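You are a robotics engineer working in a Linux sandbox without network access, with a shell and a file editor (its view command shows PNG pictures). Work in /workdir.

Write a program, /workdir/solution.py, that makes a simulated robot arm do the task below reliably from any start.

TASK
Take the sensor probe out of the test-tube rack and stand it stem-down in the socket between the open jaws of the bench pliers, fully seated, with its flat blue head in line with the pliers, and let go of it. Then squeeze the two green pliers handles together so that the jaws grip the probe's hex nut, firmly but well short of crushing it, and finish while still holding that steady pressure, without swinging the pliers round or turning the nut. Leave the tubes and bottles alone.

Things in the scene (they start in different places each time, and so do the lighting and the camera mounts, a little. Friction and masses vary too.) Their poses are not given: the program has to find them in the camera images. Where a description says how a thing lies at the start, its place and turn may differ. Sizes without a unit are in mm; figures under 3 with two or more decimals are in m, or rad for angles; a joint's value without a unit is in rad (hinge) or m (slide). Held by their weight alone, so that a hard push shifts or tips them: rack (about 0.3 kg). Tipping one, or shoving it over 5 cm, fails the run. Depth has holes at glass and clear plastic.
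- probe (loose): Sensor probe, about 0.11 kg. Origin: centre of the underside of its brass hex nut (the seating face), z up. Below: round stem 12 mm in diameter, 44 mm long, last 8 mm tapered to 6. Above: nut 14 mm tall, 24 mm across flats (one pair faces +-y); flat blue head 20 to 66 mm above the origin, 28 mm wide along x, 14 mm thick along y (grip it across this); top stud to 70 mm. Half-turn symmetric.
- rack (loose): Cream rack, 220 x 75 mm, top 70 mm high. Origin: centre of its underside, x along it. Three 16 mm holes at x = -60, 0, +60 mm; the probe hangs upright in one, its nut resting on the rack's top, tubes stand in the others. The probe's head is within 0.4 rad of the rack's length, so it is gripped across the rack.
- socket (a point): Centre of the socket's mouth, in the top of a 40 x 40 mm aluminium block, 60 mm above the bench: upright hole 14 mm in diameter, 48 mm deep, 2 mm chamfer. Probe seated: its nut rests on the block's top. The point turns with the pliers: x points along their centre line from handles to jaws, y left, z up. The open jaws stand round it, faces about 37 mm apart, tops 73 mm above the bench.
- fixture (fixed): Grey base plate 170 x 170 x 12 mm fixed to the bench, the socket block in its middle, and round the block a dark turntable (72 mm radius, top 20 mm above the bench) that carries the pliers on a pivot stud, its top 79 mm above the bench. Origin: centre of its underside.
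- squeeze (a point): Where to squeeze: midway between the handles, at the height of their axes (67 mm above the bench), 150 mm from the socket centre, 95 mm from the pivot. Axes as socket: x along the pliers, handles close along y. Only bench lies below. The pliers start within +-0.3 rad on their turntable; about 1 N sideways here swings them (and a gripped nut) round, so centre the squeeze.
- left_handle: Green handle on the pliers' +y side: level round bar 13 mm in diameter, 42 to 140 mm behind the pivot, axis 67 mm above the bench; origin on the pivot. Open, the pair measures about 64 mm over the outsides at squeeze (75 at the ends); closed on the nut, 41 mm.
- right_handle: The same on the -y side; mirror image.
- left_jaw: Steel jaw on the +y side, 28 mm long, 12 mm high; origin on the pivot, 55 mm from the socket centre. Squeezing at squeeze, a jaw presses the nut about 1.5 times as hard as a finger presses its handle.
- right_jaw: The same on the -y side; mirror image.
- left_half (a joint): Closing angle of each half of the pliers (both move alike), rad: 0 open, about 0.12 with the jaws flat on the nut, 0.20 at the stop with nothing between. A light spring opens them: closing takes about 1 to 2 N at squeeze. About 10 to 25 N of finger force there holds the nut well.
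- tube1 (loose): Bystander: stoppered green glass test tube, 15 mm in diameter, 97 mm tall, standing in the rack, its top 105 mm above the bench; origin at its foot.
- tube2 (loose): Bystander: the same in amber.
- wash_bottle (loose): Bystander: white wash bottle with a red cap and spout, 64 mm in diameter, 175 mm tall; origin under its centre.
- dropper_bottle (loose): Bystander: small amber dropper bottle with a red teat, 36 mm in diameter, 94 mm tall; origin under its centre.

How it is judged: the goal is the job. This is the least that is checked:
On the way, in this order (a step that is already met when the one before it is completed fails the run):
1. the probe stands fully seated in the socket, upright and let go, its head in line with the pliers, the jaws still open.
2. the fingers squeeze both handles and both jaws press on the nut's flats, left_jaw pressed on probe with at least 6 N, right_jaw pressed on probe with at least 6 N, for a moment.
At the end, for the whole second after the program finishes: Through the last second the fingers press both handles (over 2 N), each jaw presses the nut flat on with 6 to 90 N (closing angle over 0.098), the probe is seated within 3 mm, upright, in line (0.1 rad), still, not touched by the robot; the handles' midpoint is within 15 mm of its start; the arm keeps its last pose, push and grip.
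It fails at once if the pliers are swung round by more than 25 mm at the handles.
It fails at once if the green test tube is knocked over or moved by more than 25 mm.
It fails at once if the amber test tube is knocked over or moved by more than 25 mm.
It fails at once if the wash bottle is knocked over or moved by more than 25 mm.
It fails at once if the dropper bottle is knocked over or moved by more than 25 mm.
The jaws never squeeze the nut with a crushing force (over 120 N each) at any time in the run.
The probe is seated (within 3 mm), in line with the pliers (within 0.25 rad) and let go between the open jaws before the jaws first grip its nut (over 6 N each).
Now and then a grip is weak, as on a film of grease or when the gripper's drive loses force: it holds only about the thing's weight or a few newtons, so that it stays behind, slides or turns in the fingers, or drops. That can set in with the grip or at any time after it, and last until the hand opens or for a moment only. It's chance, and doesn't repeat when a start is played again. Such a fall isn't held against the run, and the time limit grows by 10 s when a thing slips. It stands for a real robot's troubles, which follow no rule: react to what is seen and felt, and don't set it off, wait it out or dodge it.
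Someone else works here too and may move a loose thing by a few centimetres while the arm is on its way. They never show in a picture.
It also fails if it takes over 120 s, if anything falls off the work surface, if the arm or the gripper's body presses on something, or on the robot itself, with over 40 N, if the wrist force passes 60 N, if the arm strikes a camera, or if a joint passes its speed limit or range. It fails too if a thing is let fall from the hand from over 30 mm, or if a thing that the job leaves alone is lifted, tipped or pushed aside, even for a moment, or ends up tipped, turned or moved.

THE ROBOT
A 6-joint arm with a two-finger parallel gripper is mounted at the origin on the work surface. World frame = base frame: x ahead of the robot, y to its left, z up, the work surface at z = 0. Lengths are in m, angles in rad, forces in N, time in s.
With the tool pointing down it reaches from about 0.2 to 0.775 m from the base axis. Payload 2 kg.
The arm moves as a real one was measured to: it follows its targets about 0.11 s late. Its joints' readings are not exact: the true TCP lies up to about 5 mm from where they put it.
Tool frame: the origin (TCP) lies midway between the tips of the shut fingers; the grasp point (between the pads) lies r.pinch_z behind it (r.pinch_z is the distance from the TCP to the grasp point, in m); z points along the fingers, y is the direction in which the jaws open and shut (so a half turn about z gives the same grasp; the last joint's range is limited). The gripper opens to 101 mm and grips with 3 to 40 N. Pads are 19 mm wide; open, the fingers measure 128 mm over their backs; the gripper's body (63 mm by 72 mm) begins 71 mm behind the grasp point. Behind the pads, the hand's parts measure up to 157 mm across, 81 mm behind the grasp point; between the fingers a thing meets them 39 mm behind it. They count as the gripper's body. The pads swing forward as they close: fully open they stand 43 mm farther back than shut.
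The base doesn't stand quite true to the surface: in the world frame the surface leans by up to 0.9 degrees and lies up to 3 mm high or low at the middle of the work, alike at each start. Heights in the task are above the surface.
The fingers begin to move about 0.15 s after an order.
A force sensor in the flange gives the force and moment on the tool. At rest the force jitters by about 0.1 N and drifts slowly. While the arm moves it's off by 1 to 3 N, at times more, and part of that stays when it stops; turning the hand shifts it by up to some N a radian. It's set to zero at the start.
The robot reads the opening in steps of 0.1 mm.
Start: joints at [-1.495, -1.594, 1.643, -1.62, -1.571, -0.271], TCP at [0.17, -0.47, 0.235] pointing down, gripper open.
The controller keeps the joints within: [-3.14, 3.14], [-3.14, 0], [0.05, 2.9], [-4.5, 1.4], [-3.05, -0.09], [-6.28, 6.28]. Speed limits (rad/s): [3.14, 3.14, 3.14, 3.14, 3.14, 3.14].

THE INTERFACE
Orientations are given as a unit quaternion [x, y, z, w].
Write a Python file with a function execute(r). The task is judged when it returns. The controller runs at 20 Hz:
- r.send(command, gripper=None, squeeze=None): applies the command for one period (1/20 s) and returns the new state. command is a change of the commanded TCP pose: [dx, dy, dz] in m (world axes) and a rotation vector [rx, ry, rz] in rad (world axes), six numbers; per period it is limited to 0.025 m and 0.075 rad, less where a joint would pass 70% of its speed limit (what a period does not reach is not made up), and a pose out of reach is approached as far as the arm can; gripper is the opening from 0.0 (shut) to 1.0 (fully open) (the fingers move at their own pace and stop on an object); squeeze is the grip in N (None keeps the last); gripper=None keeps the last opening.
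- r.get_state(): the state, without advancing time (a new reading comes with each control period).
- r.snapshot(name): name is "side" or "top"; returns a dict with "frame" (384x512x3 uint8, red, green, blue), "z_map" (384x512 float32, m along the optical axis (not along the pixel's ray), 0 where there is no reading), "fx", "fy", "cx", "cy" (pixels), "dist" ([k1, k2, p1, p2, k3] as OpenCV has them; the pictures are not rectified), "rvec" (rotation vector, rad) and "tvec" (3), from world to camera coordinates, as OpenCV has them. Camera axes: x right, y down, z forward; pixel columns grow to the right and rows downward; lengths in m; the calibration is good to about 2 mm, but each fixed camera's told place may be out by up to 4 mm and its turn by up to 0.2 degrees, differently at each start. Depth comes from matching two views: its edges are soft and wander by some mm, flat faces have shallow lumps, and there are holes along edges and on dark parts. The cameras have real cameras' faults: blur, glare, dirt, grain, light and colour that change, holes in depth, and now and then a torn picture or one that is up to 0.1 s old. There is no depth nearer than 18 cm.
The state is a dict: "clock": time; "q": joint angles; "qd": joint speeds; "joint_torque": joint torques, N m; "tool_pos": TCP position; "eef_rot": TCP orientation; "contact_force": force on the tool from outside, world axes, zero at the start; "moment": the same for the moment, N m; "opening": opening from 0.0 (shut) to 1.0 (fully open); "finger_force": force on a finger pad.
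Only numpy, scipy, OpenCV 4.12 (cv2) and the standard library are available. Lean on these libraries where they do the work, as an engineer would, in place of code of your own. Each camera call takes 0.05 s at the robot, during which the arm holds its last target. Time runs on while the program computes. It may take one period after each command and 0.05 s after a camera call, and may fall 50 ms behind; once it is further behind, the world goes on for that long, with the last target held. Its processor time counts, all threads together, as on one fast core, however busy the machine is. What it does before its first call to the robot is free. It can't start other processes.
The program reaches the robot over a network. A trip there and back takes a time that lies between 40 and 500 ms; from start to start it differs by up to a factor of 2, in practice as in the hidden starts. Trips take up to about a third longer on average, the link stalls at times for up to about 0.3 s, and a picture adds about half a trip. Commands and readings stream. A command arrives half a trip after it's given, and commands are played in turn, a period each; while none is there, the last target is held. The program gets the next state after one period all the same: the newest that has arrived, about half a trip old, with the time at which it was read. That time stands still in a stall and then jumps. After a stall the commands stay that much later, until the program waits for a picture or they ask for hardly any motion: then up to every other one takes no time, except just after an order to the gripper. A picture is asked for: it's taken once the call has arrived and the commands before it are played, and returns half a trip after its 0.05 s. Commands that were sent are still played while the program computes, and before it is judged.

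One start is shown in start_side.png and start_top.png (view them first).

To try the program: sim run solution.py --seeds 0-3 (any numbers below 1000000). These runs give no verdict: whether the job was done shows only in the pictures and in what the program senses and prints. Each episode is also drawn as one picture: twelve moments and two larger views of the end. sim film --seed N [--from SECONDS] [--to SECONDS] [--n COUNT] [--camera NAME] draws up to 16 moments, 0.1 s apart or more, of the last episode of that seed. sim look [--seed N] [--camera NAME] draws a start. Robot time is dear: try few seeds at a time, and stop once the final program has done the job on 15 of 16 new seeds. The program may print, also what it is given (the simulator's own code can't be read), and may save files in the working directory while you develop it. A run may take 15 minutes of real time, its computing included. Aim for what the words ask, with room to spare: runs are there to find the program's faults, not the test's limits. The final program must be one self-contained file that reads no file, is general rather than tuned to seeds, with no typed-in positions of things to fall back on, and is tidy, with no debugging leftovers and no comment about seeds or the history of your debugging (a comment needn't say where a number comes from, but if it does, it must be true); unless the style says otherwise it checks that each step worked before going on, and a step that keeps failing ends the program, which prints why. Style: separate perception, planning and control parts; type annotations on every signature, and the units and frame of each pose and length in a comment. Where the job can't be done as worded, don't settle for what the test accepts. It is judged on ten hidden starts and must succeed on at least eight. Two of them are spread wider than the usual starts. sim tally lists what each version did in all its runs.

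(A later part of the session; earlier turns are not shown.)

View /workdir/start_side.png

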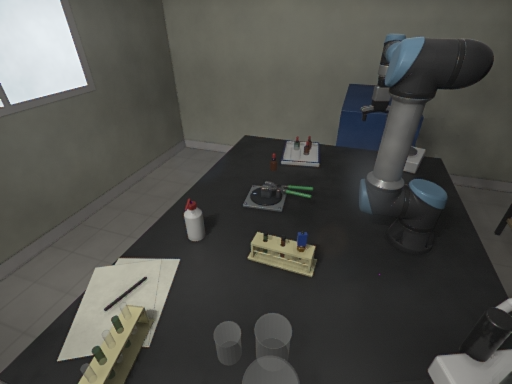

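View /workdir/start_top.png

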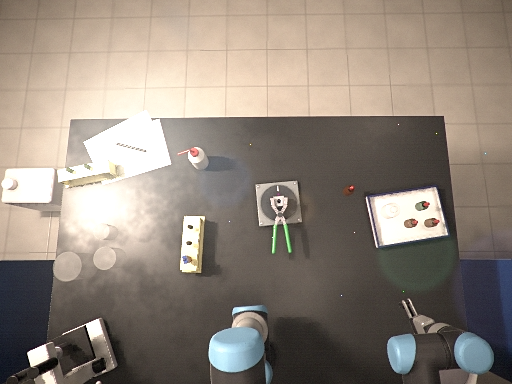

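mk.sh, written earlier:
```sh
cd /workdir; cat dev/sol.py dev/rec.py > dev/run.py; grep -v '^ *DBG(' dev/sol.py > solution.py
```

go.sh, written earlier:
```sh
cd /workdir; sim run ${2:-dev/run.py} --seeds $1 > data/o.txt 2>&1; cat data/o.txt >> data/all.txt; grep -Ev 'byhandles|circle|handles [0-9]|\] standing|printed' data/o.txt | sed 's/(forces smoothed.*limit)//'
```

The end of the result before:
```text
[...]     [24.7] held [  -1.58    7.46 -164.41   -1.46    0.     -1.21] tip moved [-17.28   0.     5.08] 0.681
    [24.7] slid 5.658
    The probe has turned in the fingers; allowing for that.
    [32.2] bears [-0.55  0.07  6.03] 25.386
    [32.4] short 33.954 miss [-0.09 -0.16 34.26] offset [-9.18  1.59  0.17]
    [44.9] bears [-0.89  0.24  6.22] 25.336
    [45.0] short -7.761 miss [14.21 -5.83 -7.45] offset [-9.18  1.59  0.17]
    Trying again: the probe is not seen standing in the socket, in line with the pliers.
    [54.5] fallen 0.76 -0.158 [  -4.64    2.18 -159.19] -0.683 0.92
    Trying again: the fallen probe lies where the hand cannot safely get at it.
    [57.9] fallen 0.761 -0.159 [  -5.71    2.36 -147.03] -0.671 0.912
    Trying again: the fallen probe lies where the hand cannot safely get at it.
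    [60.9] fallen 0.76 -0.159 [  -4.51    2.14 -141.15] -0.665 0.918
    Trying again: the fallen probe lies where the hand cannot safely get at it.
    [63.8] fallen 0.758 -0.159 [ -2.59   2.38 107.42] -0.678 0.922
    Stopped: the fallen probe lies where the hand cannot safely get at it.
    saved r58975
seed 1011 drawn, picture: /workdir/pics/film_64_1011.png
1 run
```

```bash
cd /workdir; python3 dev/plot.py r58975 27 47; python3 - <<'E'
import sys; sys.path.insert(0,'dev')
import pickle
from sol import *
W=upright(0,0,0,0);o=[]
def row(v,p,h,chs):
    u,w=v.project(np.array(p)).astype(int); S=np.s_[w-h:w+h,u-h:u+h]
    o.append(np.hstack([cv2.resize(np.clip(np.nan_to_num(x[S]),0,255).astype('uint8'),(400,400),interpolation=0) for x in [v.raw[...,::-1]]+[np.dstack([c]*3) for c in chs]]))
L=lambda f:pickle.load(open(f'data/{f}.pkl','rb'))[0]
v=View([s[1] for s in L('r70779')[:3]],W); row(v,[.5,.31,.07],50,[v.blue*4,v.cloud[...,2]*1500+40])
v=View([s[1] for s in L('r43972')[:3]],W); row(v,[.53,-.18,.07],50,[v.green*4,v.cloud[...,2]*1500+40])
s=L('r58975')[6]; v=View([s[1]],W); row(v,s[2]['tool_pos']-[0,0,.02],22,[v.blue*3,v.brass*5])
cv2.imwrite('data/m.png',np.vstack(o))
E
```

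View /workdir/data/m.png

View /workdir/data/plot.png

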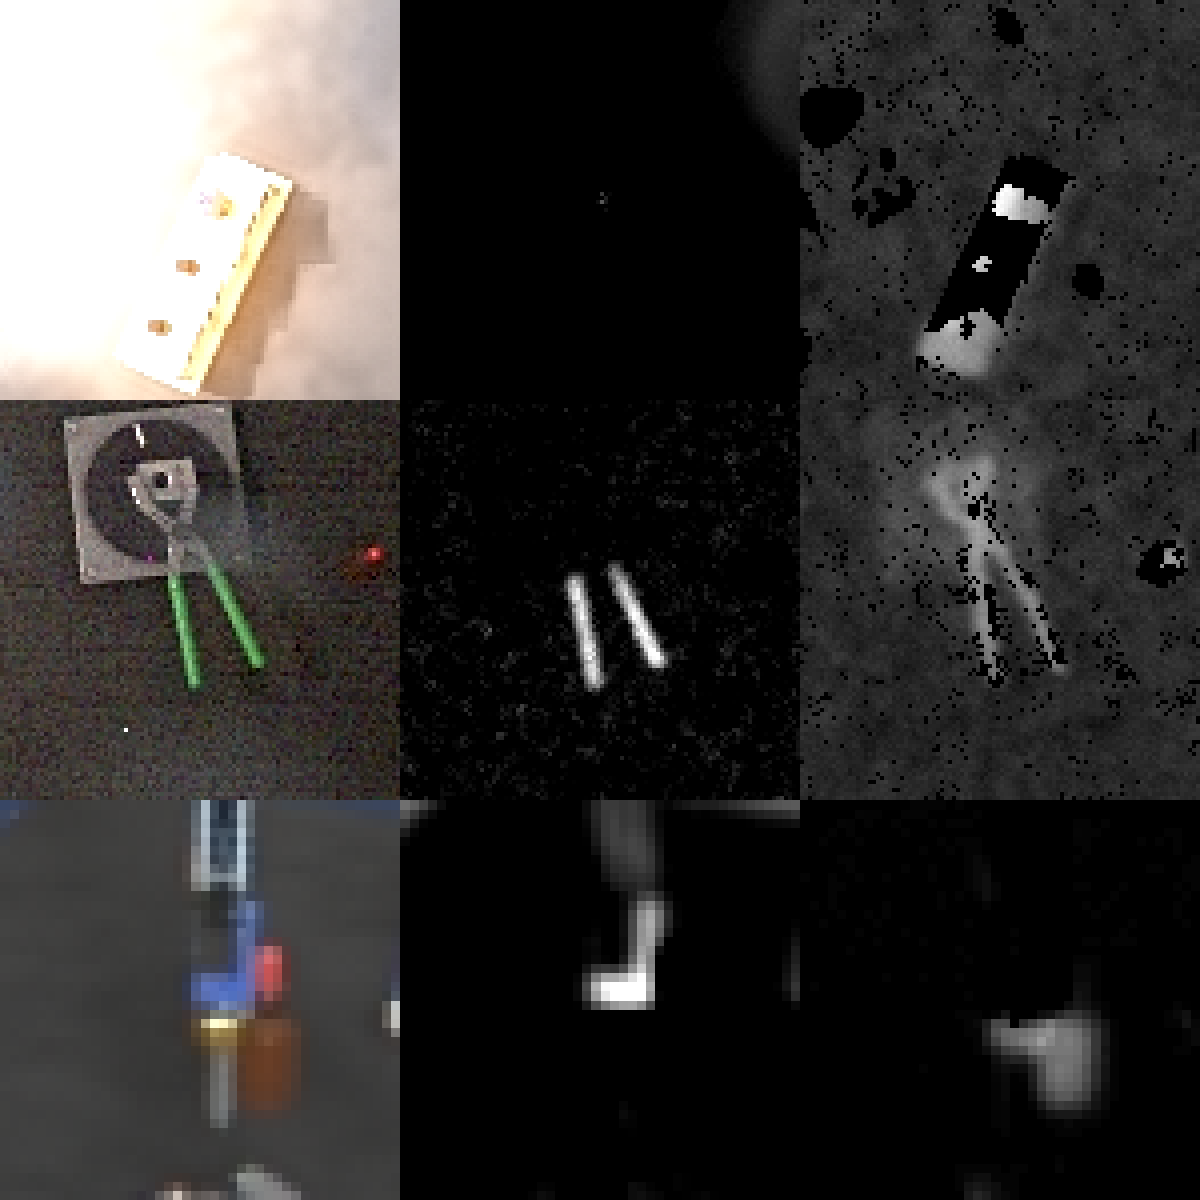

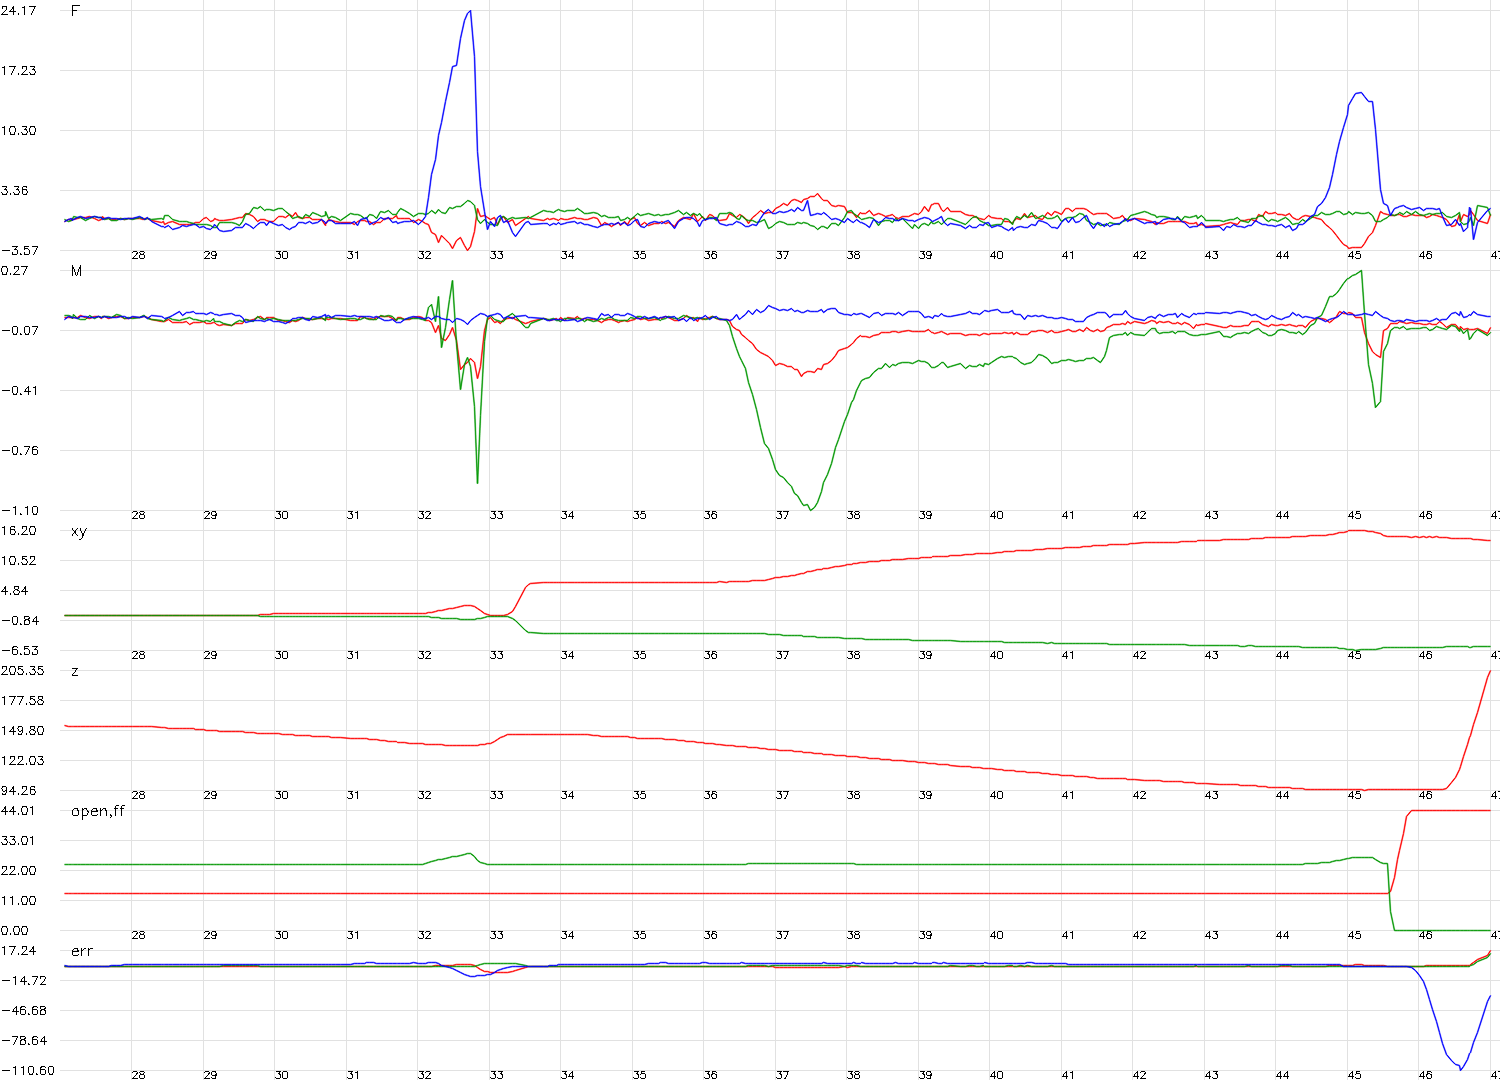

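```bash
cd /workdir; PYTHONPATH=dev python3 - <<'E'
from ed import Ed
e=Ed()
e.between("def handle_contrast","def find_pliers_yaw",'''def handle_points(start: float, aside: float) -> Array:
    """Points (m, socket frame) aside (m) of both open handles' axes, from start (m) behind the pivot."""
    x = PIVOT_X - np.linspace(start, HANDLE_TO, 34)
    y = HANDLES_OPEN / 2 - HANDLE_RADIUS + (SQUEEZE_X - x) * HANDLE_SPLAY + aside
    left = np.stack([x, y, np.full_like(x, HANDLE_AXIS - SOCKET_TOP)], axis=1)
    return np.vstack([left, left * [1, -1, 1]])


def handle_contrast(view: View, channel: Array, socket: Pose, start: float = HANDLE_FROM) -> float:
    """How much the open handles stand out in the channel, from start (m) behind the pivot to their ends."""
    rows = np.vstack([handle_points(start, k * HANDLE_RADIUS) for k in (-1.7, -0.6, 0.0, 0.6, 1.7)])
    values = view.sample(channel, socket.apply(rows)).reshape(5, -1)
    return float(values[1:4].mean() - values[[0, 4]].mean())


def guess_socket(top: View) -> Pose:
    """Rough pose of the socket: where, and turned how, the handles' V best matches the green."""
    cell, half = 0.003, 25  # m per cell of a plan view at the handles' height; cells per half template
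    grid = np.mgrid[REACH[0]:REACH[1]:cell, -0.6:0.6:cell].transpose(1, 2, 0)
    plan = top.sample(top.green, np.dstack([grid, np.full(grid.shape[:2], HANDLE_AXIS)])).clip(0)
    plan = cv2.GaussianBlur(plan, (0, 0), 1.0) - cv2.GaussianBlur(plan, (0, 0), 4.0)
    bars = handle_points(HANDLE_FROM, 0.0)
    guesses = []
    for yaw in np.linspace(-np.pi, np.pi, 72, endpoint=False):
        turned = upright(0, 0, 0, yaw).apply(bars)[:, :2]
        cells = np.round((turned - turned.mean(axis=0)) / cell).astype(int) + half
        template = np.zeros((2 * half + 1, 2 * half + 1), np.float32)
        np.add.at(template, tuple(cells.T), 1)
        _, score, _, (col, row) = cv2.minMaxLoc(cv2.filter2D(plan, -1, template, borderType=cv2.BORDER_CONSTANT))
        guesses.append((score, upright(*(grid[row, col] - turned.mean(axis=0)), SOCKET_TOP, yaw)))
    return max(guesses, key=lambda guess: guess[0])[1]


''')
e.between("def find_socket","def find_blue",'''def find_socket(top: View) -> Pose:
    """Pose of the socket's mouth: from the handles, refined on the turntable's rim if that shows."""
    guess = guess_socket(top)
    simplex = np.array([*guess.pos[:2], guess.yaw]) + np.vstack([np.zeros(3), np.diag([0.003, 0.003, 0.02])])
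    x, y, yaw = optimize.minimize(
        lambda p: -handle_contrast(top, top.green, upright(p[0], p[1], SOCKET_TOP, p[2])), simplex[0],
        method="Nelder-Mead", options={"initial_simplex": simplex, "xatol": 3e-4, "fatol": 0.05}).x
    DBG('byhandles', x * 1e3, y * 1e3, yaw, guess.yaw)
    centre = fit_circle(top, -top.grey, np.array([x, y, TURNTABLE_RIM]), TURNTABLE_RADIUS, 0.014)
    if centre is not None:
        x, y = centre[:2]
    elif np.count_nonzero(np.linalg.norm(top.cloud - [x, y, SOCKET_TOP], axis=2) < 0.025) < 15:
        raise StepFailed("neither turntable nor socket block is seen ahead of the green handles")
    return find_pliers_yaw(top, upright(x, y, SOCKET_TOP, yaw))


''')
i=e.s.index("def find_rack_yaw"); j=e.s.index("@dataclass",i)
e.s=e.s[:i]+e.s[i:j].replace("top: View","view: View").replace("top.","view.").replace("""    return wrap_half_turn(np.arctan2(along[1], along[0]))""","""    is_long = np.ptp(points @ along[:2]) > 0.15
    return wrap_half_turn(np.arctan2(along[1], along[0])) if is_long else None""")+e.s[j:]
e.between("            yaw = find_rack_yaw(top, patch)","    return None\n\n\ndef find_fallen","""            for yaw in (find_rack_yaw(top, patch), find_rack_yaw(side, patch)):
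                if yaw is not None and (sighting := sight_at(top, side, upright(*patch[:2], RACK_TOP, yaw))):
                    return sighting
""")
e.r("def find_obstacles",'''def backdrop_colour(view: View, point: Array) -> float:
    """How much blue or brass colour the view has where it would show a probe held at point (m)."""
    cols, rows = view.window(point + HEAD_BOTTOM * UP, 0.04).T
    return float(np.mean(view.blue[rows, cols] ** 2 + 4 * view.brass[rows, cols] ** 2))


def find_obstacles''')
e.r("def squeeze_pose",'''def plan_showing(socket: Pose, side: View) -> Pose:
    """Probe pose above the pliers that faces the side camera against a plain backdrop."""
    above = facing(socket.shifted((STEM_LENGTH + 0.055) * UP), side.eye)
    options = [above.shifted(aside * above.axis(0)) for aside in (0.0, -0.03, 0.03, -0.06, 0.06)]
    return min((pose for pose in options if np.hypot(*pose.pos[:2]) < REACH[1] - 0.02),
               key=lambda pose: backdrop_colour(side, pose.pos), default=above)


def squeeze_pose''')
e.r("            over = facing(seat.at_height(carry_height(obstacles, start, seat.pos)), self.side.eye)","""            shown = plan_showing(self.socket, self.side)
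            over = shown.at_height(carry_height(obstacles, start, shown.pos))""")
e.r("""        shown = facing(self.socket.shifted((STEM_LENGTH + 0.05) * UP), self.side.eye)
        self.arm.move(shown * held""","""        self.arm.move(plan_showing(self.socket, self.side) * held""")
e.r("    if match < 0.6:\n","    if match < (0.75 if may_turn else 0.6):\n")
e.r("            self.arm.move(self.arm.target.shifted(0.03 * UP), 0.1)","""            clear = (self.arm.target * held.in_hand).at_height(SOCKET_TOP + STEM_LENGTH + 0.03)
            self.arm.move(clear * held.in_hand.inv(), 0.06)""")
e.r("""            if short < STEM_LENGTH / 2:
                return True
""","""            if short < STEM_LENGTH / 2:
                as_expected = attempt == 0 and abs(short) < 0.003
                return as_expected or self.is_in_socket(held, seat, bears=short > -OVERTRAVEL)
""")
e.r("    def feel_down(",'''    def is_in_socket(self, held: Held, seat: Pose, bears: bool) -> bool:
        """Whether the lowered probe is at its seat, not beside the block. bears: it was felt to stop."""
        seen = self.see_held(self.look_at_hand(), held, may_turn=True) if held.sighting else None
        origin = (self.arm.target * (seen or held).in_hand).pos
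        DBG('in socket?', (origin - seat.pos) * 1e3, bears, seen and seen.slid)
        pushed_up = seen is not None and seen.slid < -OVERTRAVEL / 3
        return bool(np.linalg.norm((origin - seat.pos)[:2]) < 0.015 and (bears or pushed_up))

    def feel_down(''')
e.r("felt_above < -0.010","felt_above < -OVERTRAVEL")
e.r("TOUCH_LEAD, GENTLE_LEAD =","OVERTRAVEL = 0.014  # m that the hand goes on past the expected seat if it feels nothing\nTOUCH_LEAD, GENTLE_LEAD =")
e.r("        arm.move(at_mouth.shifted(0.025 * UP), 0.15)","        arm.move(at_mouth.shifted(0.028 * UP), 0.15)")
e.w()
E
sh dev/mk.sh; cat >> dev/t3.py <<'E'
for f in sorted(glob.glob('data/r*.pkl')):
    shots,log=pickle.load(open(f,'rb')); A=[[s[1] for s in shots[:3]],[shots[3][1]]]
    b=find_bench([View(a,W) for a in A]); top,side=[View(a,b) for a in A]; p=sight_in_rack(top,side).pose; S=find_socket(top)
    print(f[5:],[None if (y:=find_rack_yaw(v,p.pos+.04*UP)) is None else round(y,2) for v in(top,side)],round(p.yaw,2),(plan_showing(S,side).pos-S.pos)[0].round(3),end=' | ')
E
OMP_NUM_THREADS=1 python3 dev/t3.py | sed 's/array//g'
```

```text
Traceback (most recent call last):
  File "/workdir/dev/t3.py", line 10, in <module>
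    L.clear(); S=find_socket(top); h=L[0]; c=L[-1][1]; L.clear(); e=sight_at(top,side,S,.018); E=[(l[1],round(l[4],2),int(np.linalg.norm(l[2]-S.pos*1e3))) for l in L]; L.clear(); p=sight_in_rack(top,side)
                                                                    ~~~~~~~~^^^^^^^^^^^^^^^^^
TypeError: sight_at() takes 3 positional arguments but 4 were given
```

```bash
cd /workdir; sed -i 's/S,.018)/S)/; s/h=L\[0\]; c=L\[-1\]\[1\]/h=L[0]; c=100*L[1][2]/' dev/t3.py; OMP_NUM_THREADS=1 python3 dev/t3.py | sed "s/array//g; s/[()']//g"
```

```text
r22273.pkl 0.057 0.067 88 [1.8 1.7] [top, 0.38, 21, side, 0.62, 122] [top, [376.1, 325.2], 0.17, 0.93, side, [374.8, 329.4], 0.15, 0.96]
r22935.pkl -0.500 -0.438 88 [7.2 1.4] [top, 0.0, 19, side, 0.6, 114] [top, [418.5, 314.6], 0.62, 0.65, side, [427.4, 319. ], 0.51, 0.96, top, [418.5, 314.6], 0.62, 0.65]
r23984.pkl 0.156 0.148 82 [ 3.3 -0.8] [top, 0.0, 0, side, 0.32, 113] [top, [509.7, 355.7], 0.1, 0.95, side, [514. , 352.3], 0.19, 0.93]
r26979.pkl 0.289 0.283 86 [-2.5 -2.5] [top, 0.32, 29, side, 0.32, 49] [top, [597.1, 214.3], -1.12, 0.88, side, [592.4, 226. ], -1.16, 0.9]
r27973.pkl -0.385 -0.381 93 [0.2 0.2] [top, -0.24, 1, side, -0.17, 12] [top, [453.4, 393.6], -0.76, 0.95, side, [458.2, 396. ], -0.92, 0.92]
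r30535.pkl -0.554 -0.540 86 [0.2 2.2] [top, 0.63, 20, side, 0.03, 23] [top, [432.1, 239.9], -0.02, 0.95, side, [435.2, 242.5], 0.21, 0.94]
r31117.pkl 0.037 0.039 93 [2.3 0. ] [top, 0.25, 10, side, 0.56, 100] [top, [387.1, 373.3], 0.68, 0.94, side, [390.7, 365.5], 0.35, 0.94]
r31437.pkl -0.402 -0.398 76 [ 1.8 -0.1] [top, 0.38, 32, side, 0.71, 82] [top, [580.8, 281. ], 0.02, 0.95, side, [579.4, 282.7], 0.41, 0.95]
r35143.pkl -0.204 -0.190 86 [2.4 1.4] [top, 0.0, 13, side, 0.5, 115] [top, [464.1, 355. ], 0.01, 0.91, side, [464.8, 359.3], 0.2, 0.95]
r37538.pkl -0.404 -0.408 86 [-2.7 -0.5] [top, 0.67, 33, side, 0.53, 77] [top, [530.5, 202.6], -0.65, 0.93, side, [535.1, 202.5], -0.73, 0.9]
r38064.pkl -0.203 -0.187 94 [3.3 1.3] [top, 0.38, 33, side, 0.65, 97] [top, [642.3, 301. ], -0.06, 0.93, side, [645.6, 310.9], -0.43, 0.94]
r41314.pkl -0.290 -0.284 86 [1.2 0.5] [top, 0.16, 18, side, 0.17, 16] [top, [387.6, 196.7], -0.36, 0.94, side, [391.3, 201.3], -0.53, 0.95]
r42188.pkl -0.177 -0.185 86 [ 1.2 -1.5] [top, -0.07, 0, side, 0.55, 43] [top, [528.8, 237.8], 0.66, 0.93, side, [520.8, 238.7], 0.31, 0.95]
r42557.pkl 0.141 0.135 89 [ 1.8 -1.1] [top, 0.43, 14, side, 0.24, 29] [top, [465.5, 293.5], 0.1, 0.94, side, [459.1, 303.3], 0.3, 0.94]
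r43829.pkl 0.306 0.306 92 [1.8 0.4] [top, 0.18, 1, side, 0.79, 99] [top, [442.9, 318.8], 0.7, 0.95, side, [447.6, 322.3], 0.64, 0.93]
r43972.pkl 0.276 0.272 78 [ 0.5 -0.6] [top, 0.25, 31, side, 0.62, 121] [top, [598.9, 205.3], 0.23, 0.92, side, [605.5, 212.2], 0.19, 0.97]
r45609.pkl -0.114 -0.118 89 [ 1.2 -1. ] [top, 0.0, 1, side, 0.69, 128] [top, [380.9, 308.4], 0.47, 0.94, side, [375. , 313.4], 0.27, 0.94]
r50160.pkl -0.292 -0.284 94 [0.8 0.9] [top, 0.13, 34, side, 0.0, 2] [top, [594.2, 190.8], -0.46, 0.95, side, [600.2, 193.6], -0.64, 0.95]
r53647.pkl -0.149 -0.135 89 [2.3 1.3] [top, 0.5, 31, side, 0.73, 123] [top, [551.1, 317.3], 0.06, 0.92, side, [549.3, 322.1], 0.45, 0.94]
r57738.pkl -0.194 -0.190 89 [ 2.1 -0.3] [top, 0.38, 15, side, 0.46, 98] [top, [616.3, 320.5], 0.09, 0.96, side, [617.2, 328.3], -0.16, 0.95]
r58025.pkl -0.047 -0.037 94 [3.  1.2] [top, -0.16, 4, side, 0.66, 107] [top, [539.2, 290.2], 0.2, 0.96, side, [543.4, 294.2], 0.35, 0.96]
r58175.pkl 0.209 0.213 89 [2.3 0.5] [top, 0.26, 4, side, 0.32, 43] [top, [536. , 376.2], -0.23, 0.89, side, [540.5, 381.1], -0.13, 0.95]
r58975.pkl -0.497 -0.489 86 [0.8 0.7] [top, 0.73, 32, side, -0.13, 2] [top, [412.5, 157. ], 0.02, 0.95, side, [406.4, 160.4], -0.01, 0.97]
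r67444.pkl -0.217 -0.207 88 [1.8 1. ] [top, 0.67, 23, side, 0.72, 63] [top, [549.4, 295.8], -0.25, 0.94, side, [548.3, 305.9], -0.37, 0.95]
r69903.pkl 0.384 0.394 82 [0.5 1.8] [top, 0.69, 23, side, -0.05, 13] [top, [389.8, 186. ], -0.72, 0.93, side, [386.7, 182.3], -0.82, 0.96]
r70779.pkl -0.047 -0.037 93 [ 2.8 -5.2] [top, 0.23, 5, side, 0.72, 105] [top, [496.2, 295.9], -0.46, 0.43, side, [502.4, 304. ], -0.44, 0.94, top, [498.1, 294.8], -0.41, 0.43]
r9856.pkl -0.371 -0.361 82 [2.5 0.2] [top, 0.55, 33, side, -0.15, 2] [top, [454.4, 170.9], -0.21, 0.94, side, [453. , 178.8], -0.65, 0.94]
r22273.pkl [0.18, 0.12] 0.17 0.0 | r22935.pkl [None, 0.48] 0.62 -0.028 | r23984.pkl [0.21, 0.19] 0.1 -0.029 | r26979.pkl [-0.82, -0.76] -1.12 -0.029 | r27973.pkl [-0.56, -0.59] -0.76 0.0 | r30535.pkl [-0.22, -0.25] -0.02 0.056 | r31117.pkl [0.27, 0.2] 0.68 0.028 | r31437.pkl [0.33, 0.28] 0.02 -0.057 | r35143.pkl [0.07, 0.07] 0.01 0.0 | r37538.pkl [-0.6, -0.58] -0.65 0.056 | r38064.pkl [-0.08, 0.02] -0.06 0.028 | r41314.pkl [-0.17, -0.18] -0.36 -0.054 | r42188.pkl [0.31, 0.3] 0.66 0.0 | r42557.pkl [-0.22, -0.11] 0.1 0.058 | r43829.pkl [0.31, 0.35] 0.7 -0.055 | r43972.pkl [0.08, None] 0.23 -0.056 | r45609.pkl [0.23, 0.21] 0.47 0.057 | r50160.pkl [-0.22, -0.16] -0.46 -0.056 | r53647.pkl [0.24, 0.25] 0.06 0.0 | r57738.pkl [-0.01, 0.07] 0.09 0.057 | r58025.pkl [0.36, 0.38] 0.2 0.028 | r58175.pkl [0.22, 0.25] -0.23 0.056 | r58975.pkl [0.01, 0.06] 0.02 0.057 | r67444.pkl [-0.28, -0.28] -0.25 0.058 | r69903.pkl [-0.51, -0.56] -0.72 0.029 | r70779.pkl [None, -0.33] -0.44 0.057 | r9856.pkl [-0.53, -0.51] -0.21 -0.056 |
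```

```bash
cd /workdir; PYTHONPATH=dev python3 - <<'E'
from ed import Ed
e=Ed()
e.r("(find_standing(view, guess, 0.027) for view in (top, side))","find_standing(top, guess, 0.012), find_standing(side, guess, 0.027)")
e.r("find_standing(top, by_side, 0.018, 0.55)","find_standing(top, by_side, 0.02, 0.55)"); e.r("by_top, 0.018, 0.7","by_top, 0.02, 0.7")
e.w()
E
sh dev/mk.sh; sh dev/go.sh 1001,1005,1011 | grep -Ev 'drawn|closed'; cat dev/run.py > dev/runo.py; cat >> dev/runo.py <<'E'
_fs=Job.find_seat
Job.find_seat=lambda s,h,seat:_fs(s,h,seat.shifted(np.array([.006,-.008,0])))
E
sh dev/go.sh 28 dev/runo.py
```

```text
seed 1001: ran (63.38 s, 0.96 s of it while the program computed)
  peaks : {'wrist_N': 17.72, 'joint_speed': 0.43}
    [3.0] probe [502.41 304.04  70.  ] -0.444 False True socket [ 631.48 -108.67   60.  ] -0.047
    [15.8] touch 28.256 0.367 0.227
    [20.4] held [-3.27 -5.49 -0.   -0.9  -2.5   2.9 ] tip moved [-4.16 -2.5  -2.59] 0.877
    [20.4] slid 1.924
    [25.8] held [-3.15  3.33 19.75 -1.64  0.   -1.78] tip moved [-3.07  0.    1.53] 0.915
    [25.8] slid 1.662
    [25.9] held [-0.76  4.06 18.76 -3.08  0.   -1.25] tip moved [-2.2   0.    2.79] 0.918
    [25.9] slid 2.887
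    [30.9] bears [-0.62  0.4   5.36] 22.528
    [31.0] short 43.522 miss [-0.28  0.24 43.82] offset [0. 0. 0.]
    [33.4] bears [-0.9   0.47  6.15] 22.71
    [33.5] short 43.66 miss [ 6.62 -0.12 43.96] offset [0. 0. 0.]
    [43.7] bears [-0.63  0.13  4.74] 22.558
    [43.8] short -0.16 miss [1.34 5.49 0.14] offset [0. 0. 0.]
    [44.8] held [ -2.27   1.05 -16.42   0.53   0.    -1.04] tip moved [-3.17  0.   -0.  ] 0.801
    [44.8] slid 0.563
    [44.8] in socket? [-1.1   5.6   0.14] True 0.001
    [51.3] seated? [2.52 5.65 0.  ] 0.067 pliers -0.049
    [60.5] holds 39.318 16.384 [-6.99  1.53  8.94]
    [61.7] holds 39.077 17.971 [-0.18 -0.39  1.97]
    Done: the probe is seated and the pliers grip its nut.
    saved r70779
seed 1005: ran (67.24 s, 0.88 s of it while the program computed)
  peaks : {'wrist_N': 16.16, 'joint_speed': 0.37}
    [4.2] probe [602.17 208.8   70.  ] 0.233 True True socket [ 650.39 -144.55   60.  ] 0.276
    [20.1] touch 18.517 -0.215 0.091
    [24.0] held [-0.94  5.94 -0.    0.3  -0.13  0.09] tip moved [-0.64 -0.13  6.03] 0.859
    [24.0] slid 6.256
    [29.5] held [  2.21   4.08 -33.81  -2.96   0.    -1.8 ] tip moved [-3.7   0.    2.23] 0.926
    [29.5] slid 2.202
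    [29.6] held [  0.65   3.89 -28.24  -1.57   0.    -1.75] tip moved [-3.38 -0.    2.1 ] 0.929
    [29.6] slid 2.068
    [45.6] bears [-1.52  0.54  7.24] 23.06
    [45.8] short -0.49 miss [-0.36 -0.45 -0.19] offset [5.05 6.15 0.16]
    [53.8] seated? [0.86 5.95 0.  ] 0.009 pliers 0.276
    [64.2] holds 39.198 16.874 [-5.43 -0.17  7.14]
    [65.2] holds 39.077 17.798 [-1.33 -0.42  2.67]
    Done: the probe is seated and the pliers grip its nut.
    saved r43972
seed 1011: ran (58.48 s, 0.85 s of it while the program computed)
  peaks : {'wrist_N': 22.8, 'joint_speed': 0.42}
    [2.9] probe [409.43 158.72  70.  ] 0.021 True True socket [596.12 -96.32  60.  ] -0.497
    [16.9] touch 15.03 0.147 0.113
    [20.5] held [-4.55  2.58  0.    3.2  -0.72  0.05] tip moved [-1.35 -0.72  2.63] 0.923
    [20.5] slid 3.344
    [25.3] held [-4.5   4.23 12.41  1.01  0.   -2.11] tip moved [-2.42 -0.    2.12] 0.939
    [25.3] slid 2.203
    [25.4] held [-1.27  4.79 13.03 -2.06  0.   -2.  ] tip moved [-2.2   0.    2.78] 0.94
    [25.4] slid 2.858
    [39.6] bears [-2.19  0.81  8.59] 23.532
    [39.8] short -1.347 miss [-0.39  0.19 -1.04] offset [-7.41  1.13  0.14]
    [46.2] seated? [-5.34  2.83  0.  ] -0.031 pliers -0.497
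    [55.5] holds 39.318 16.219 [-6.65  2.91 10.  ]
    [56.6] holds 39.077 18.087 [0.74 0.65 1.96]
    Done: the probe is seated and the pliers grip its nut.
    saved r58975
3 run
seed 28: ran (73.27 s, 0.82 s of it while the program computed)
  peaks : {'wrist_N': 11.83, 'joint_speed': 0.46}
    [3.1] probe [433.69 241.24  70.  ] -0.021 True True socket [572.45  43.3   60.  ] -0.554
    [17.1] touch 19.118 0.163 0.125
    [18.9] closed 13.346 21.812 [0.21 0.18 1.38]
    [20.8] held [-2.36  1.04  0.    1.51 -0.86  0.61] tip moved [-0.85 -0.86  1.66] 0.907
    [20.8] slid 2.623
    [25.3] held [-0.76  4.93  1.4  -0.88  0.   -1.06] tip moved [-1.52 -0.    3.86] 0.917
    [25.3] slid 3.928
    [25.3] held [-0.1   4.97  1.18 -1.46  0.   -0.94] tip moved [-1.46  0.    4.03] 0.917
    [25.3] slid 4.094
    [31.3] bears [-0.23 -0.09  4.71] 22.547
    [31.4] short 43.191 miss [ 0.    0.   43.49] offset [ 0.89 -1.18  0.13]
    [34.1] bears [-0.42 -0.21  4.6 ] 23.68
    [34.2] short 41.998 miss [ 5.72 -3.91 42.3 ] offset [ 0.89 -1.18  0.13]
    [36.8] bears [-0.31 -0.13  5.55] 25.106
    [36.9] short 40.668 miss [ 6.13  3.26 40.97] offset [ 0.89 -1.18  0.13]
    [40.0] bears [-0.45 -0.4   5.07] 25.221
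    [40.1] short 39.348 miss [-0.08  6.69 39.65] offset [ 0.89 -1.18  0.13]
    [52.3] bears [-1.14  0.47  5.44] 25.333
    [52.5] short -7.003 miss [-6.29  6.09 -6.7 ] offset [ 0.89 -1.18  0.13]
    [53.5] held [ -2.38 -11.35  25.19  -1.62   0.     2.83] tip moved [-1.82  0.   -8.54] 0.927
    [53.5] slid -6.884
    [53.5] in socket? [-8.77  7.62  1.83] True -0.007
    [60.5] seated? [-0.69  1.    0.  ] 0.005 pliers -0.554
    [70.3] holds 39.318 16.369 [-5.84  2.75  9.34]
    [71.5] holds 39.077 17.943 [0.11 1.25 2.68]
    Done: the probe is seated and the pliers grip its nut.
    saved r30535
seed 28 drawn, picture: /workdir/pics/film_68_28.png
1 run
```

```bash
cd /workdir; grep -n -i 'dbg\|seed\|pickle' solution.py; awk 'length>120' solution.py; md5sum solution.py; sim run solution.py --seeds 2000-2015 | sed 's/(forces smoothed.*limit)//' | grep -v printed
```

```text
612c6a93bb2ec04621cd29e1270f3f50  solution.py
seed 2000: ran (71.83 s, 0.87 s of it while the program computed)
  peaks : {'wrist_N': 23.1, 'joint_speed': 0.42}
    The grip on the probe is weak; gripping anew.
    Done: the probe is seated and the pliers grip its nut.
seed 2001: ran (66.79 s, 0.78 s of it while the program computed)
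  peaks : {'wrist_N': 20.1, 'joint_speed': 0.39}
    Done: the probe is seated and the pliers grip its nut.
seed 2002: ran (66.37 s, 0.78 s of it while the program computed)
  peaks : {'wrist_N': 18.34, 'joint_speed': 0.43}
    Done: the probe is seated and the pliers grip its nut.
seed 2003: ran (59.78 s, 0.84 s of it while the program computed)
  peaks : {'wrist_N': 16.88, 'joint_speed': 0.47}
    Done: the probe is seated and the pliers grip its nut.
seed 2004: ran (72.38 s, 0.82 s of it while the program computed)
  peaks : {'wrist_N': 22.93, 'joint_speed': 0.39}
    Done: the probe is seated and the pliers grip its nut.
seed 2005: ran (60.27 s, 0.82 s of it while the program computed)
  peaks : {'wrist_N': 19.91, 'joint_speed': 0.44}
    Done: the probe is seated and the pliers grip its nut.
seed 2006: ran (67.68 s, 0.8 s of it while the program computed)
  peaks : {'wrist_N': 15.96, 'joint_speed': 0.33}
    Done: the probe is seated and the pliers grip its nut.
seed 2007: ran (70.26 s, 0.83 s of it while the program computed)
  peaks : {'wrist_N': 18.4, 'joint_speed': 0.43}
    Done: the probe is seated and the pliers grip its nut.
seed 2008: ran (68.45 s, 0.89 s of it while the program computed)
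  peaks : {'wrist_N': 20.94, 'joint_speed': 0.45}
    Done: the probe is seated and the pliers grip its nut.
seed 2009: ran (58.49 s, 0.87 s of it while the program computed)
  peaks : {'wrist_N': 17.18, 'joint_speed': 0.5}
    Done: the probe is seated and the pliers grip its nut.
seed 2010: ran (58.22 s, 0.78 s of it while the program computed)
  peaks : {'wrist_N': 13.54, 'joint_speed': 0.48}
    Done: the probe is seated and the pliers grip its nut.
seed 2011: ran (64.46 s, 0.82 s of it while the program computed)
  peaks : {'wrist_N': 21.69, 'joint_speed': 0.43}
    Done: the probe is seated and the pliers grip its nut.
seed 2012: ran (68.12 s, 0.81 s of it while the program computed)
  peaks : {'wrist_N': 19.61, 'joint_speed': 0.45}
    The probe has slid in the fingers; allowing for that.
    Done: the probe is seated and the pliers grip its nut.
seed 2013: ran (72.64 s, 0.76 s of it while the program computed)
  peaks : {'wrist_N': 17.25, 'joint_speed': 0.41}
    The grip on the probe is weak; gripping anew.
    Done: the probe is seated and the pliers grip its nut.
seed 2014: ran (67.95 s, 0.78 s of it while the program computed)
  peaks : {'wrist_N': 16.15, 'joint_speed': 0.39}
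    Done: the probe is seated and the pliers grip its nut.
seed 2015: ran (57.68 s, 0.91 s of it while the program computed)
  peaks : {'wrist_N': 18.54, 'joint_speed': 0.49}
    Done: the probe is seated and the pliers grip its nut.
seed 2000 drawn, picture: /workdir/pics/film_84_2000.png
seed 2001 drawn, picture: /workdir/pics/film_84_2001.png
seed 2002 drawn, picture: /workdir/pics/film_84_2002.png
seed 2003 drawn, picture: /workdir/pics/film_84_2003.png
seed 2004 drawn, picture: /workdir/pics/film_84_2004.png
seed 2005 drawn, picture: /workdir/pics/film_84_2005.png
seed 2006 drawn, picture: /workdir/pics/film_84_2006.png
seed 2007 drawn, picture: /workdir/pics/film_84_2007.png
seed 2008 drawn, picture: /workdir/pics/film_84_2008.png
seed 2009 drawn, picture: /workdir/pics/film_84_2009.png
seed 2010 drawn, picture: /workdir/pics/film_84_2010.png
seed 2011 drawn, picture: /workdir/pics/film_84_2011.png
seed 2012 drawn, picture: /workdir/pics/film_84_2012.png
seed 2013 drawn, picture: /workdir/pics/film_84_2013.png
seed 2014 drawn, picture: /workdir/pics/film_84_2014.png
seed 2015 drawn, picture: /workdir/pics/film_84_2015.png
16 run
```

```bash
cd /workdir; python3 - <<'E'
import cv2,numpy as np,ast
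T=[cv2.resize(cv2.imread(f'pics/film_84_{s}.png')[835:1025,780:1010],None,fx=2,fy=2,interpolation=cv2.INTER_CUBIC) for s in range(2000,2016)]
cv2.imwrite('data/m.png',np.vstack([np.hstack(T[i:i+4]) for i in range(0,16,4)]))
src=open('solution.py').read(); t=ast.parse(src)
for n in ast.walk(t):
    if isinstance(n,ast.FunctionDef):
        if n.returns is None or any(a.annotation is None and a.arg!='self' for a in n.args.args): print('unannotated',n.name)
        if src.count(n.name)<2 and n.name not in('execute','__mul__'): print('unused',n.name)
    if isinstance(n,ast.Name) and n.id.isupper() and src.count(n.id)<2: print('unused',n.id)
E
md5sum solution.py; wc -l solution.py; sim tally | tail -22
```

View /workdir/data/m.png

```text
612c6a93bb2ec04621cd29e1270f3f50  solution.py
1052 solution.py
versions 1-4: 10 runs
version 5, dev/run.py: 10 runs, on seeds 4-13; peak wrist force 29 N, highest fall 0 mm, largest shift of a thing to be left alone 2 mm
version 6, dev/run.py: 6 runs, on seeds 4-5,8-9,11-12; peak wrist force 24 N, highest fall 0 mm, largest shift of a thing to be left alone 1 mm
version 7, dev/rundrop.py: 4 runs, on seeds 0-1,3,11; peak wrist force 24 N, highest fall 102 mm, largest shift of a thing to be left alone 2 mm
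version 8, dev/rundrop.py: 3 runs, on seeds 1,3,10; peak wrist force 17 N, highest fall 102 mm, largest shift of a thing to be left alone 0 mm
version 9, dev/run.py: 10 runs, on seeds 20-29; peak wrist force 23 N, highest fall 0 mm, largest shift of a thing to be left alone 2 mm
version 10, dev/runf.py: 2 runs, on seeds 9,24; peak wrist force 21 N, highest fall 0 mm, largest shift of a thing to be left alone 0 mm
version 11, solution.py: 16 runs, on seeds 1000-1015; peak wrist force 23 N, highest fall 11 mm, largest shift of a thing to be left alone 2 mm
version 12, dev/g2.py: 2 runs, on seeds 1001,1005; peak wrist force 0 N, highest fall 0 mm, largest shift of a thing to be left alone 0 mm
version 13, dev/run.py: 1 runs, on seeds 1011; peak wrist force 24 N, highest fall 10 mm, largest shift of a thing to be left alone 0 mm
version 14, dev/run.py: 3 runs, on seeds 1001,1005,1011; peak wrist force 23 N, highest fall 0 mm, largest shift of a thing to be left alone 0 mm
version 15, dev/runo.py: 1 runs, on seeds 28; peak wrist force 12 N, highest fall 0 mm, largest shift of a thing to be left alone 0 mm
version 16, solution.py as it stands: 16 runs, on seeds 2000-2015; peak wrist force 23 N, highest fall 0 mm, largest shift of a thing to be left alone 2 mm
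```

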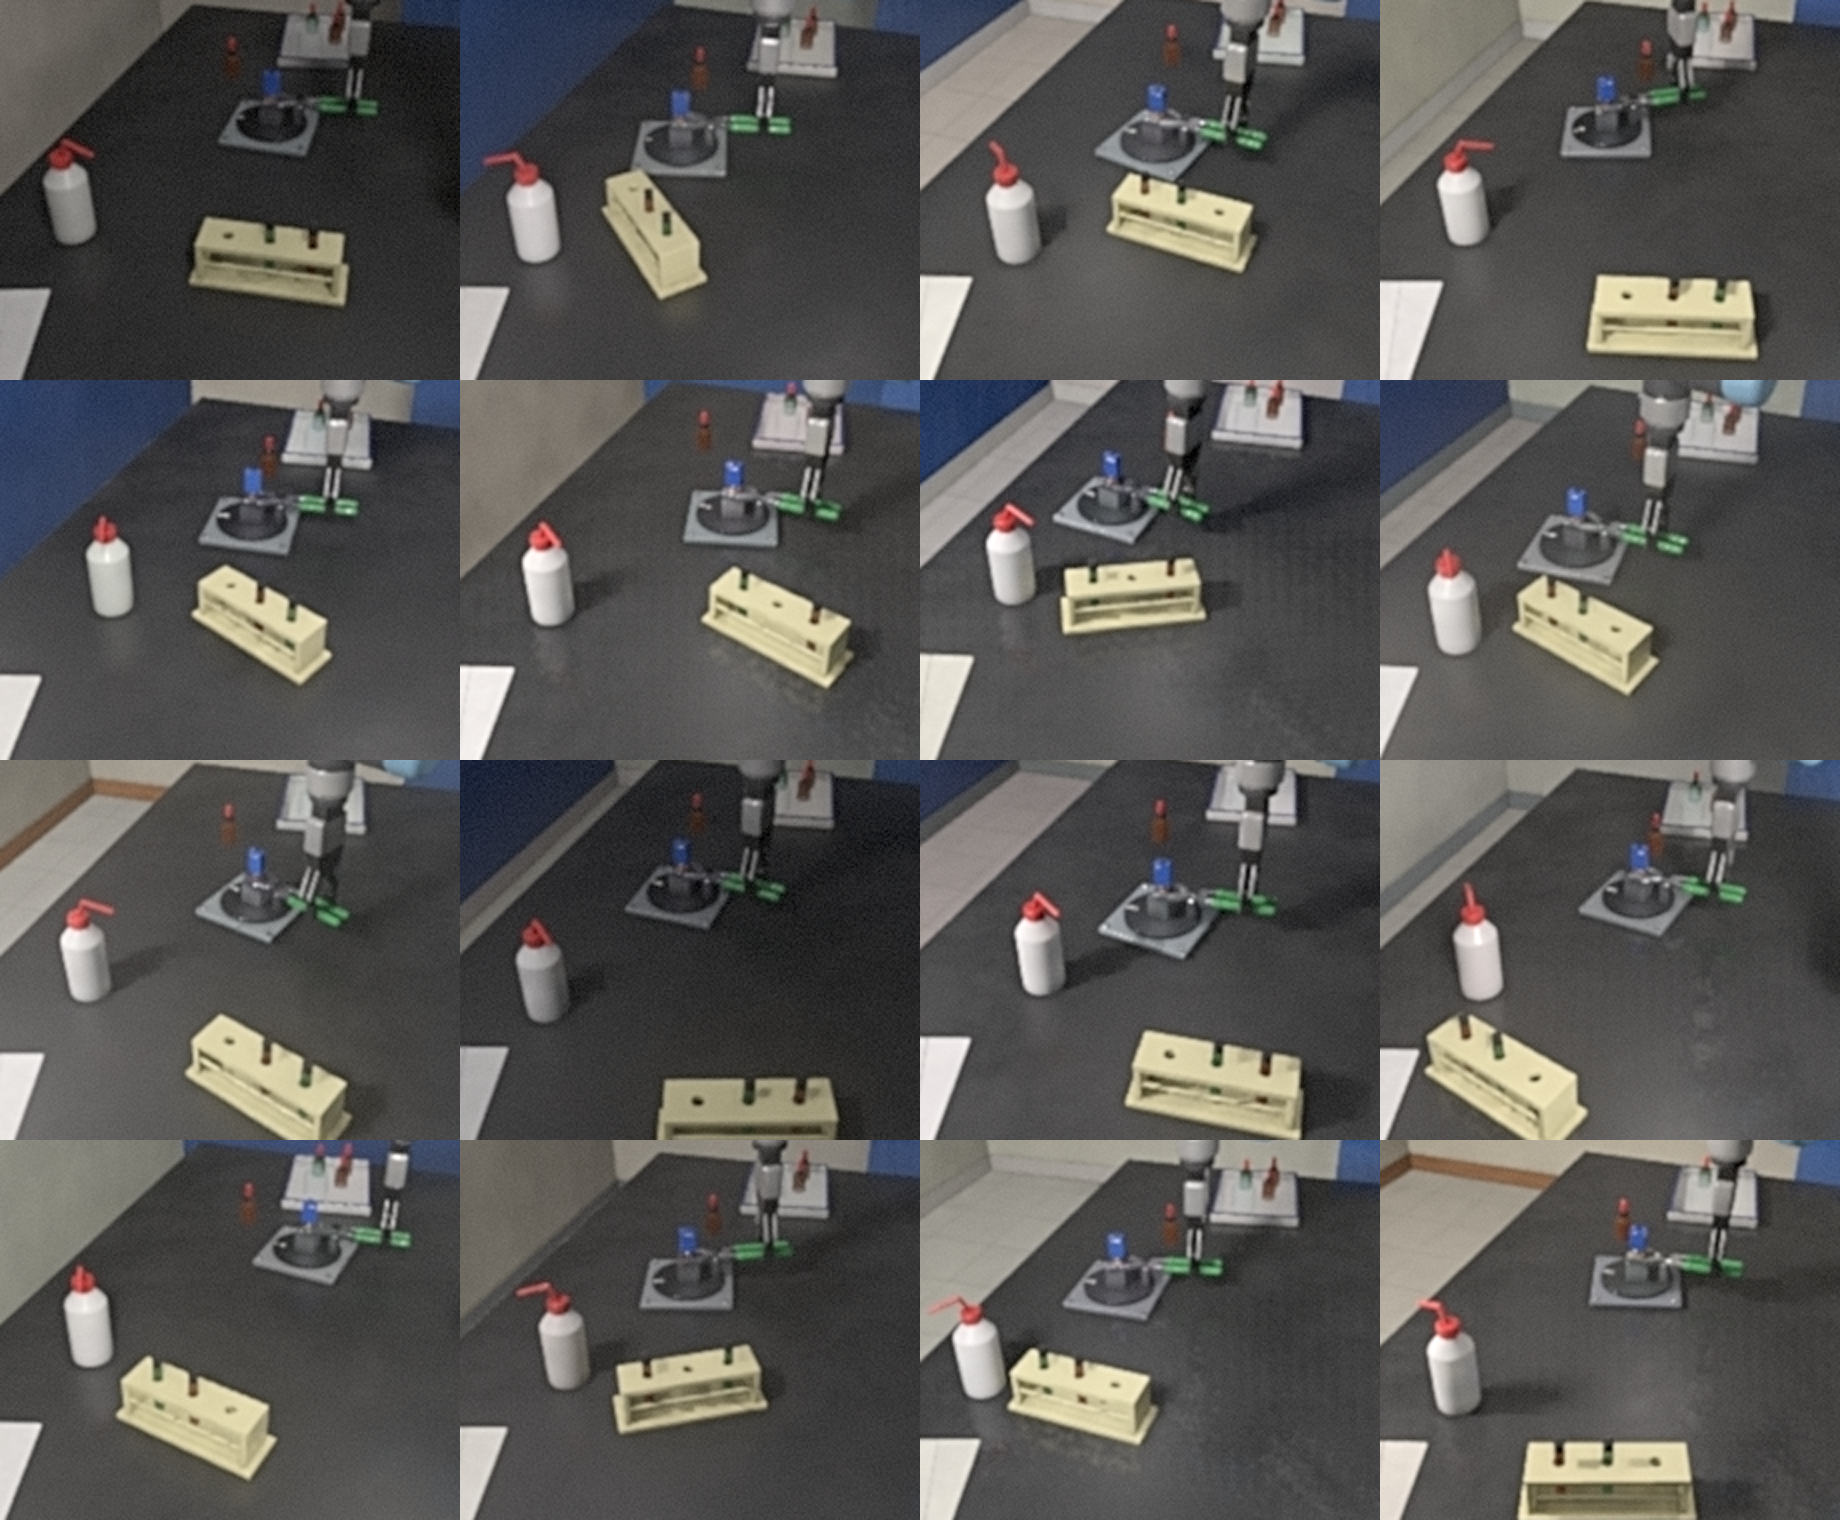

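```bash
cd /workdir; grep -E '^(def|class) ' solution.py | cut -d'(' -f1 | sort | uniq -d; sed -n '1,42p' solution.py; grep -n 'open(' solution.py
```

```text
"""Move the sensor probe from its rack to the pliers' socket, then squeeze the pliers on its nut.

Units are m, rad, N and s throughout. Unless a comment says otherwise, poses and points are in
the bench frame: the world frame tilted so that the work surface is the plane z = 0.
"""
from __future__ import annotations

from dataclasses import dataclass
from functools import cached_property
from typing import Any, Callable, Sequence

import cv2
import numpy as np
from scipy import ndimage, optimize, special
from scipy.spatial.transform import Rotation

Array = np.ndarray
UP = np.array([0.0, 0.0, 1.0])

# Probe, m, probe frame (origin under the nut, z up, x along the head's width).
HEAD_WIDTH, HEAD_THICKNESS, HEAD_BOTTOM, HEAD_TOP = 0.028, 0.014, 0.020, 0.066
NUT_FLATS, NUT_HEIGHT, STEM_LENGTH = 0.024, 0.014, 0.044
# Heights above the bench, m.
RACK_TOP, SOCKET_TOP, TURNTABLE_RIM, HANDLE_AXIS = 0.070, 0.060, 0.016, 0.067
# Pliers, m and rad, socket frame (x from the handles to the jaws).
TURNTABLE_RADIUS, PIVOT_X, SQUEEZE_X = 0.072, -0.055, -0.150
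HANDLE_FROM, HANDLE_TO, HANDLE_RADIUS = 0.042, 0.140, 0.0065  # ends: distance behind the pivot
HANDLES_OPEN, HANDLES_SHUT, HANDLE_SPLAY = 0.064, 0.041, 0.12  # over the outsides at SQUEEZE_X
# Hand, m, tool frame; the force sensor sits in the flange, behind the TCP.
FULL_OPENING, PAD_WIDTH, FINGER_LINK, FLANGE_BEHIND, WRIST_BEHIND = 0.101, 0.019, 0.055, 0.233, 0.333
# Reach from the base axis, m, and the middle of the work, m, world frame.
REACH = (0.22, 0.775)
WORK_MIDDLE = np.array([0.5, 0.0, 0.0])


class JobFailed(Exception):
    """The job cannot be completed; the message says why."""


class StepFailed(JobFailed):
    """A step went wrong in a way that a fresh look and another try may mend."""
```

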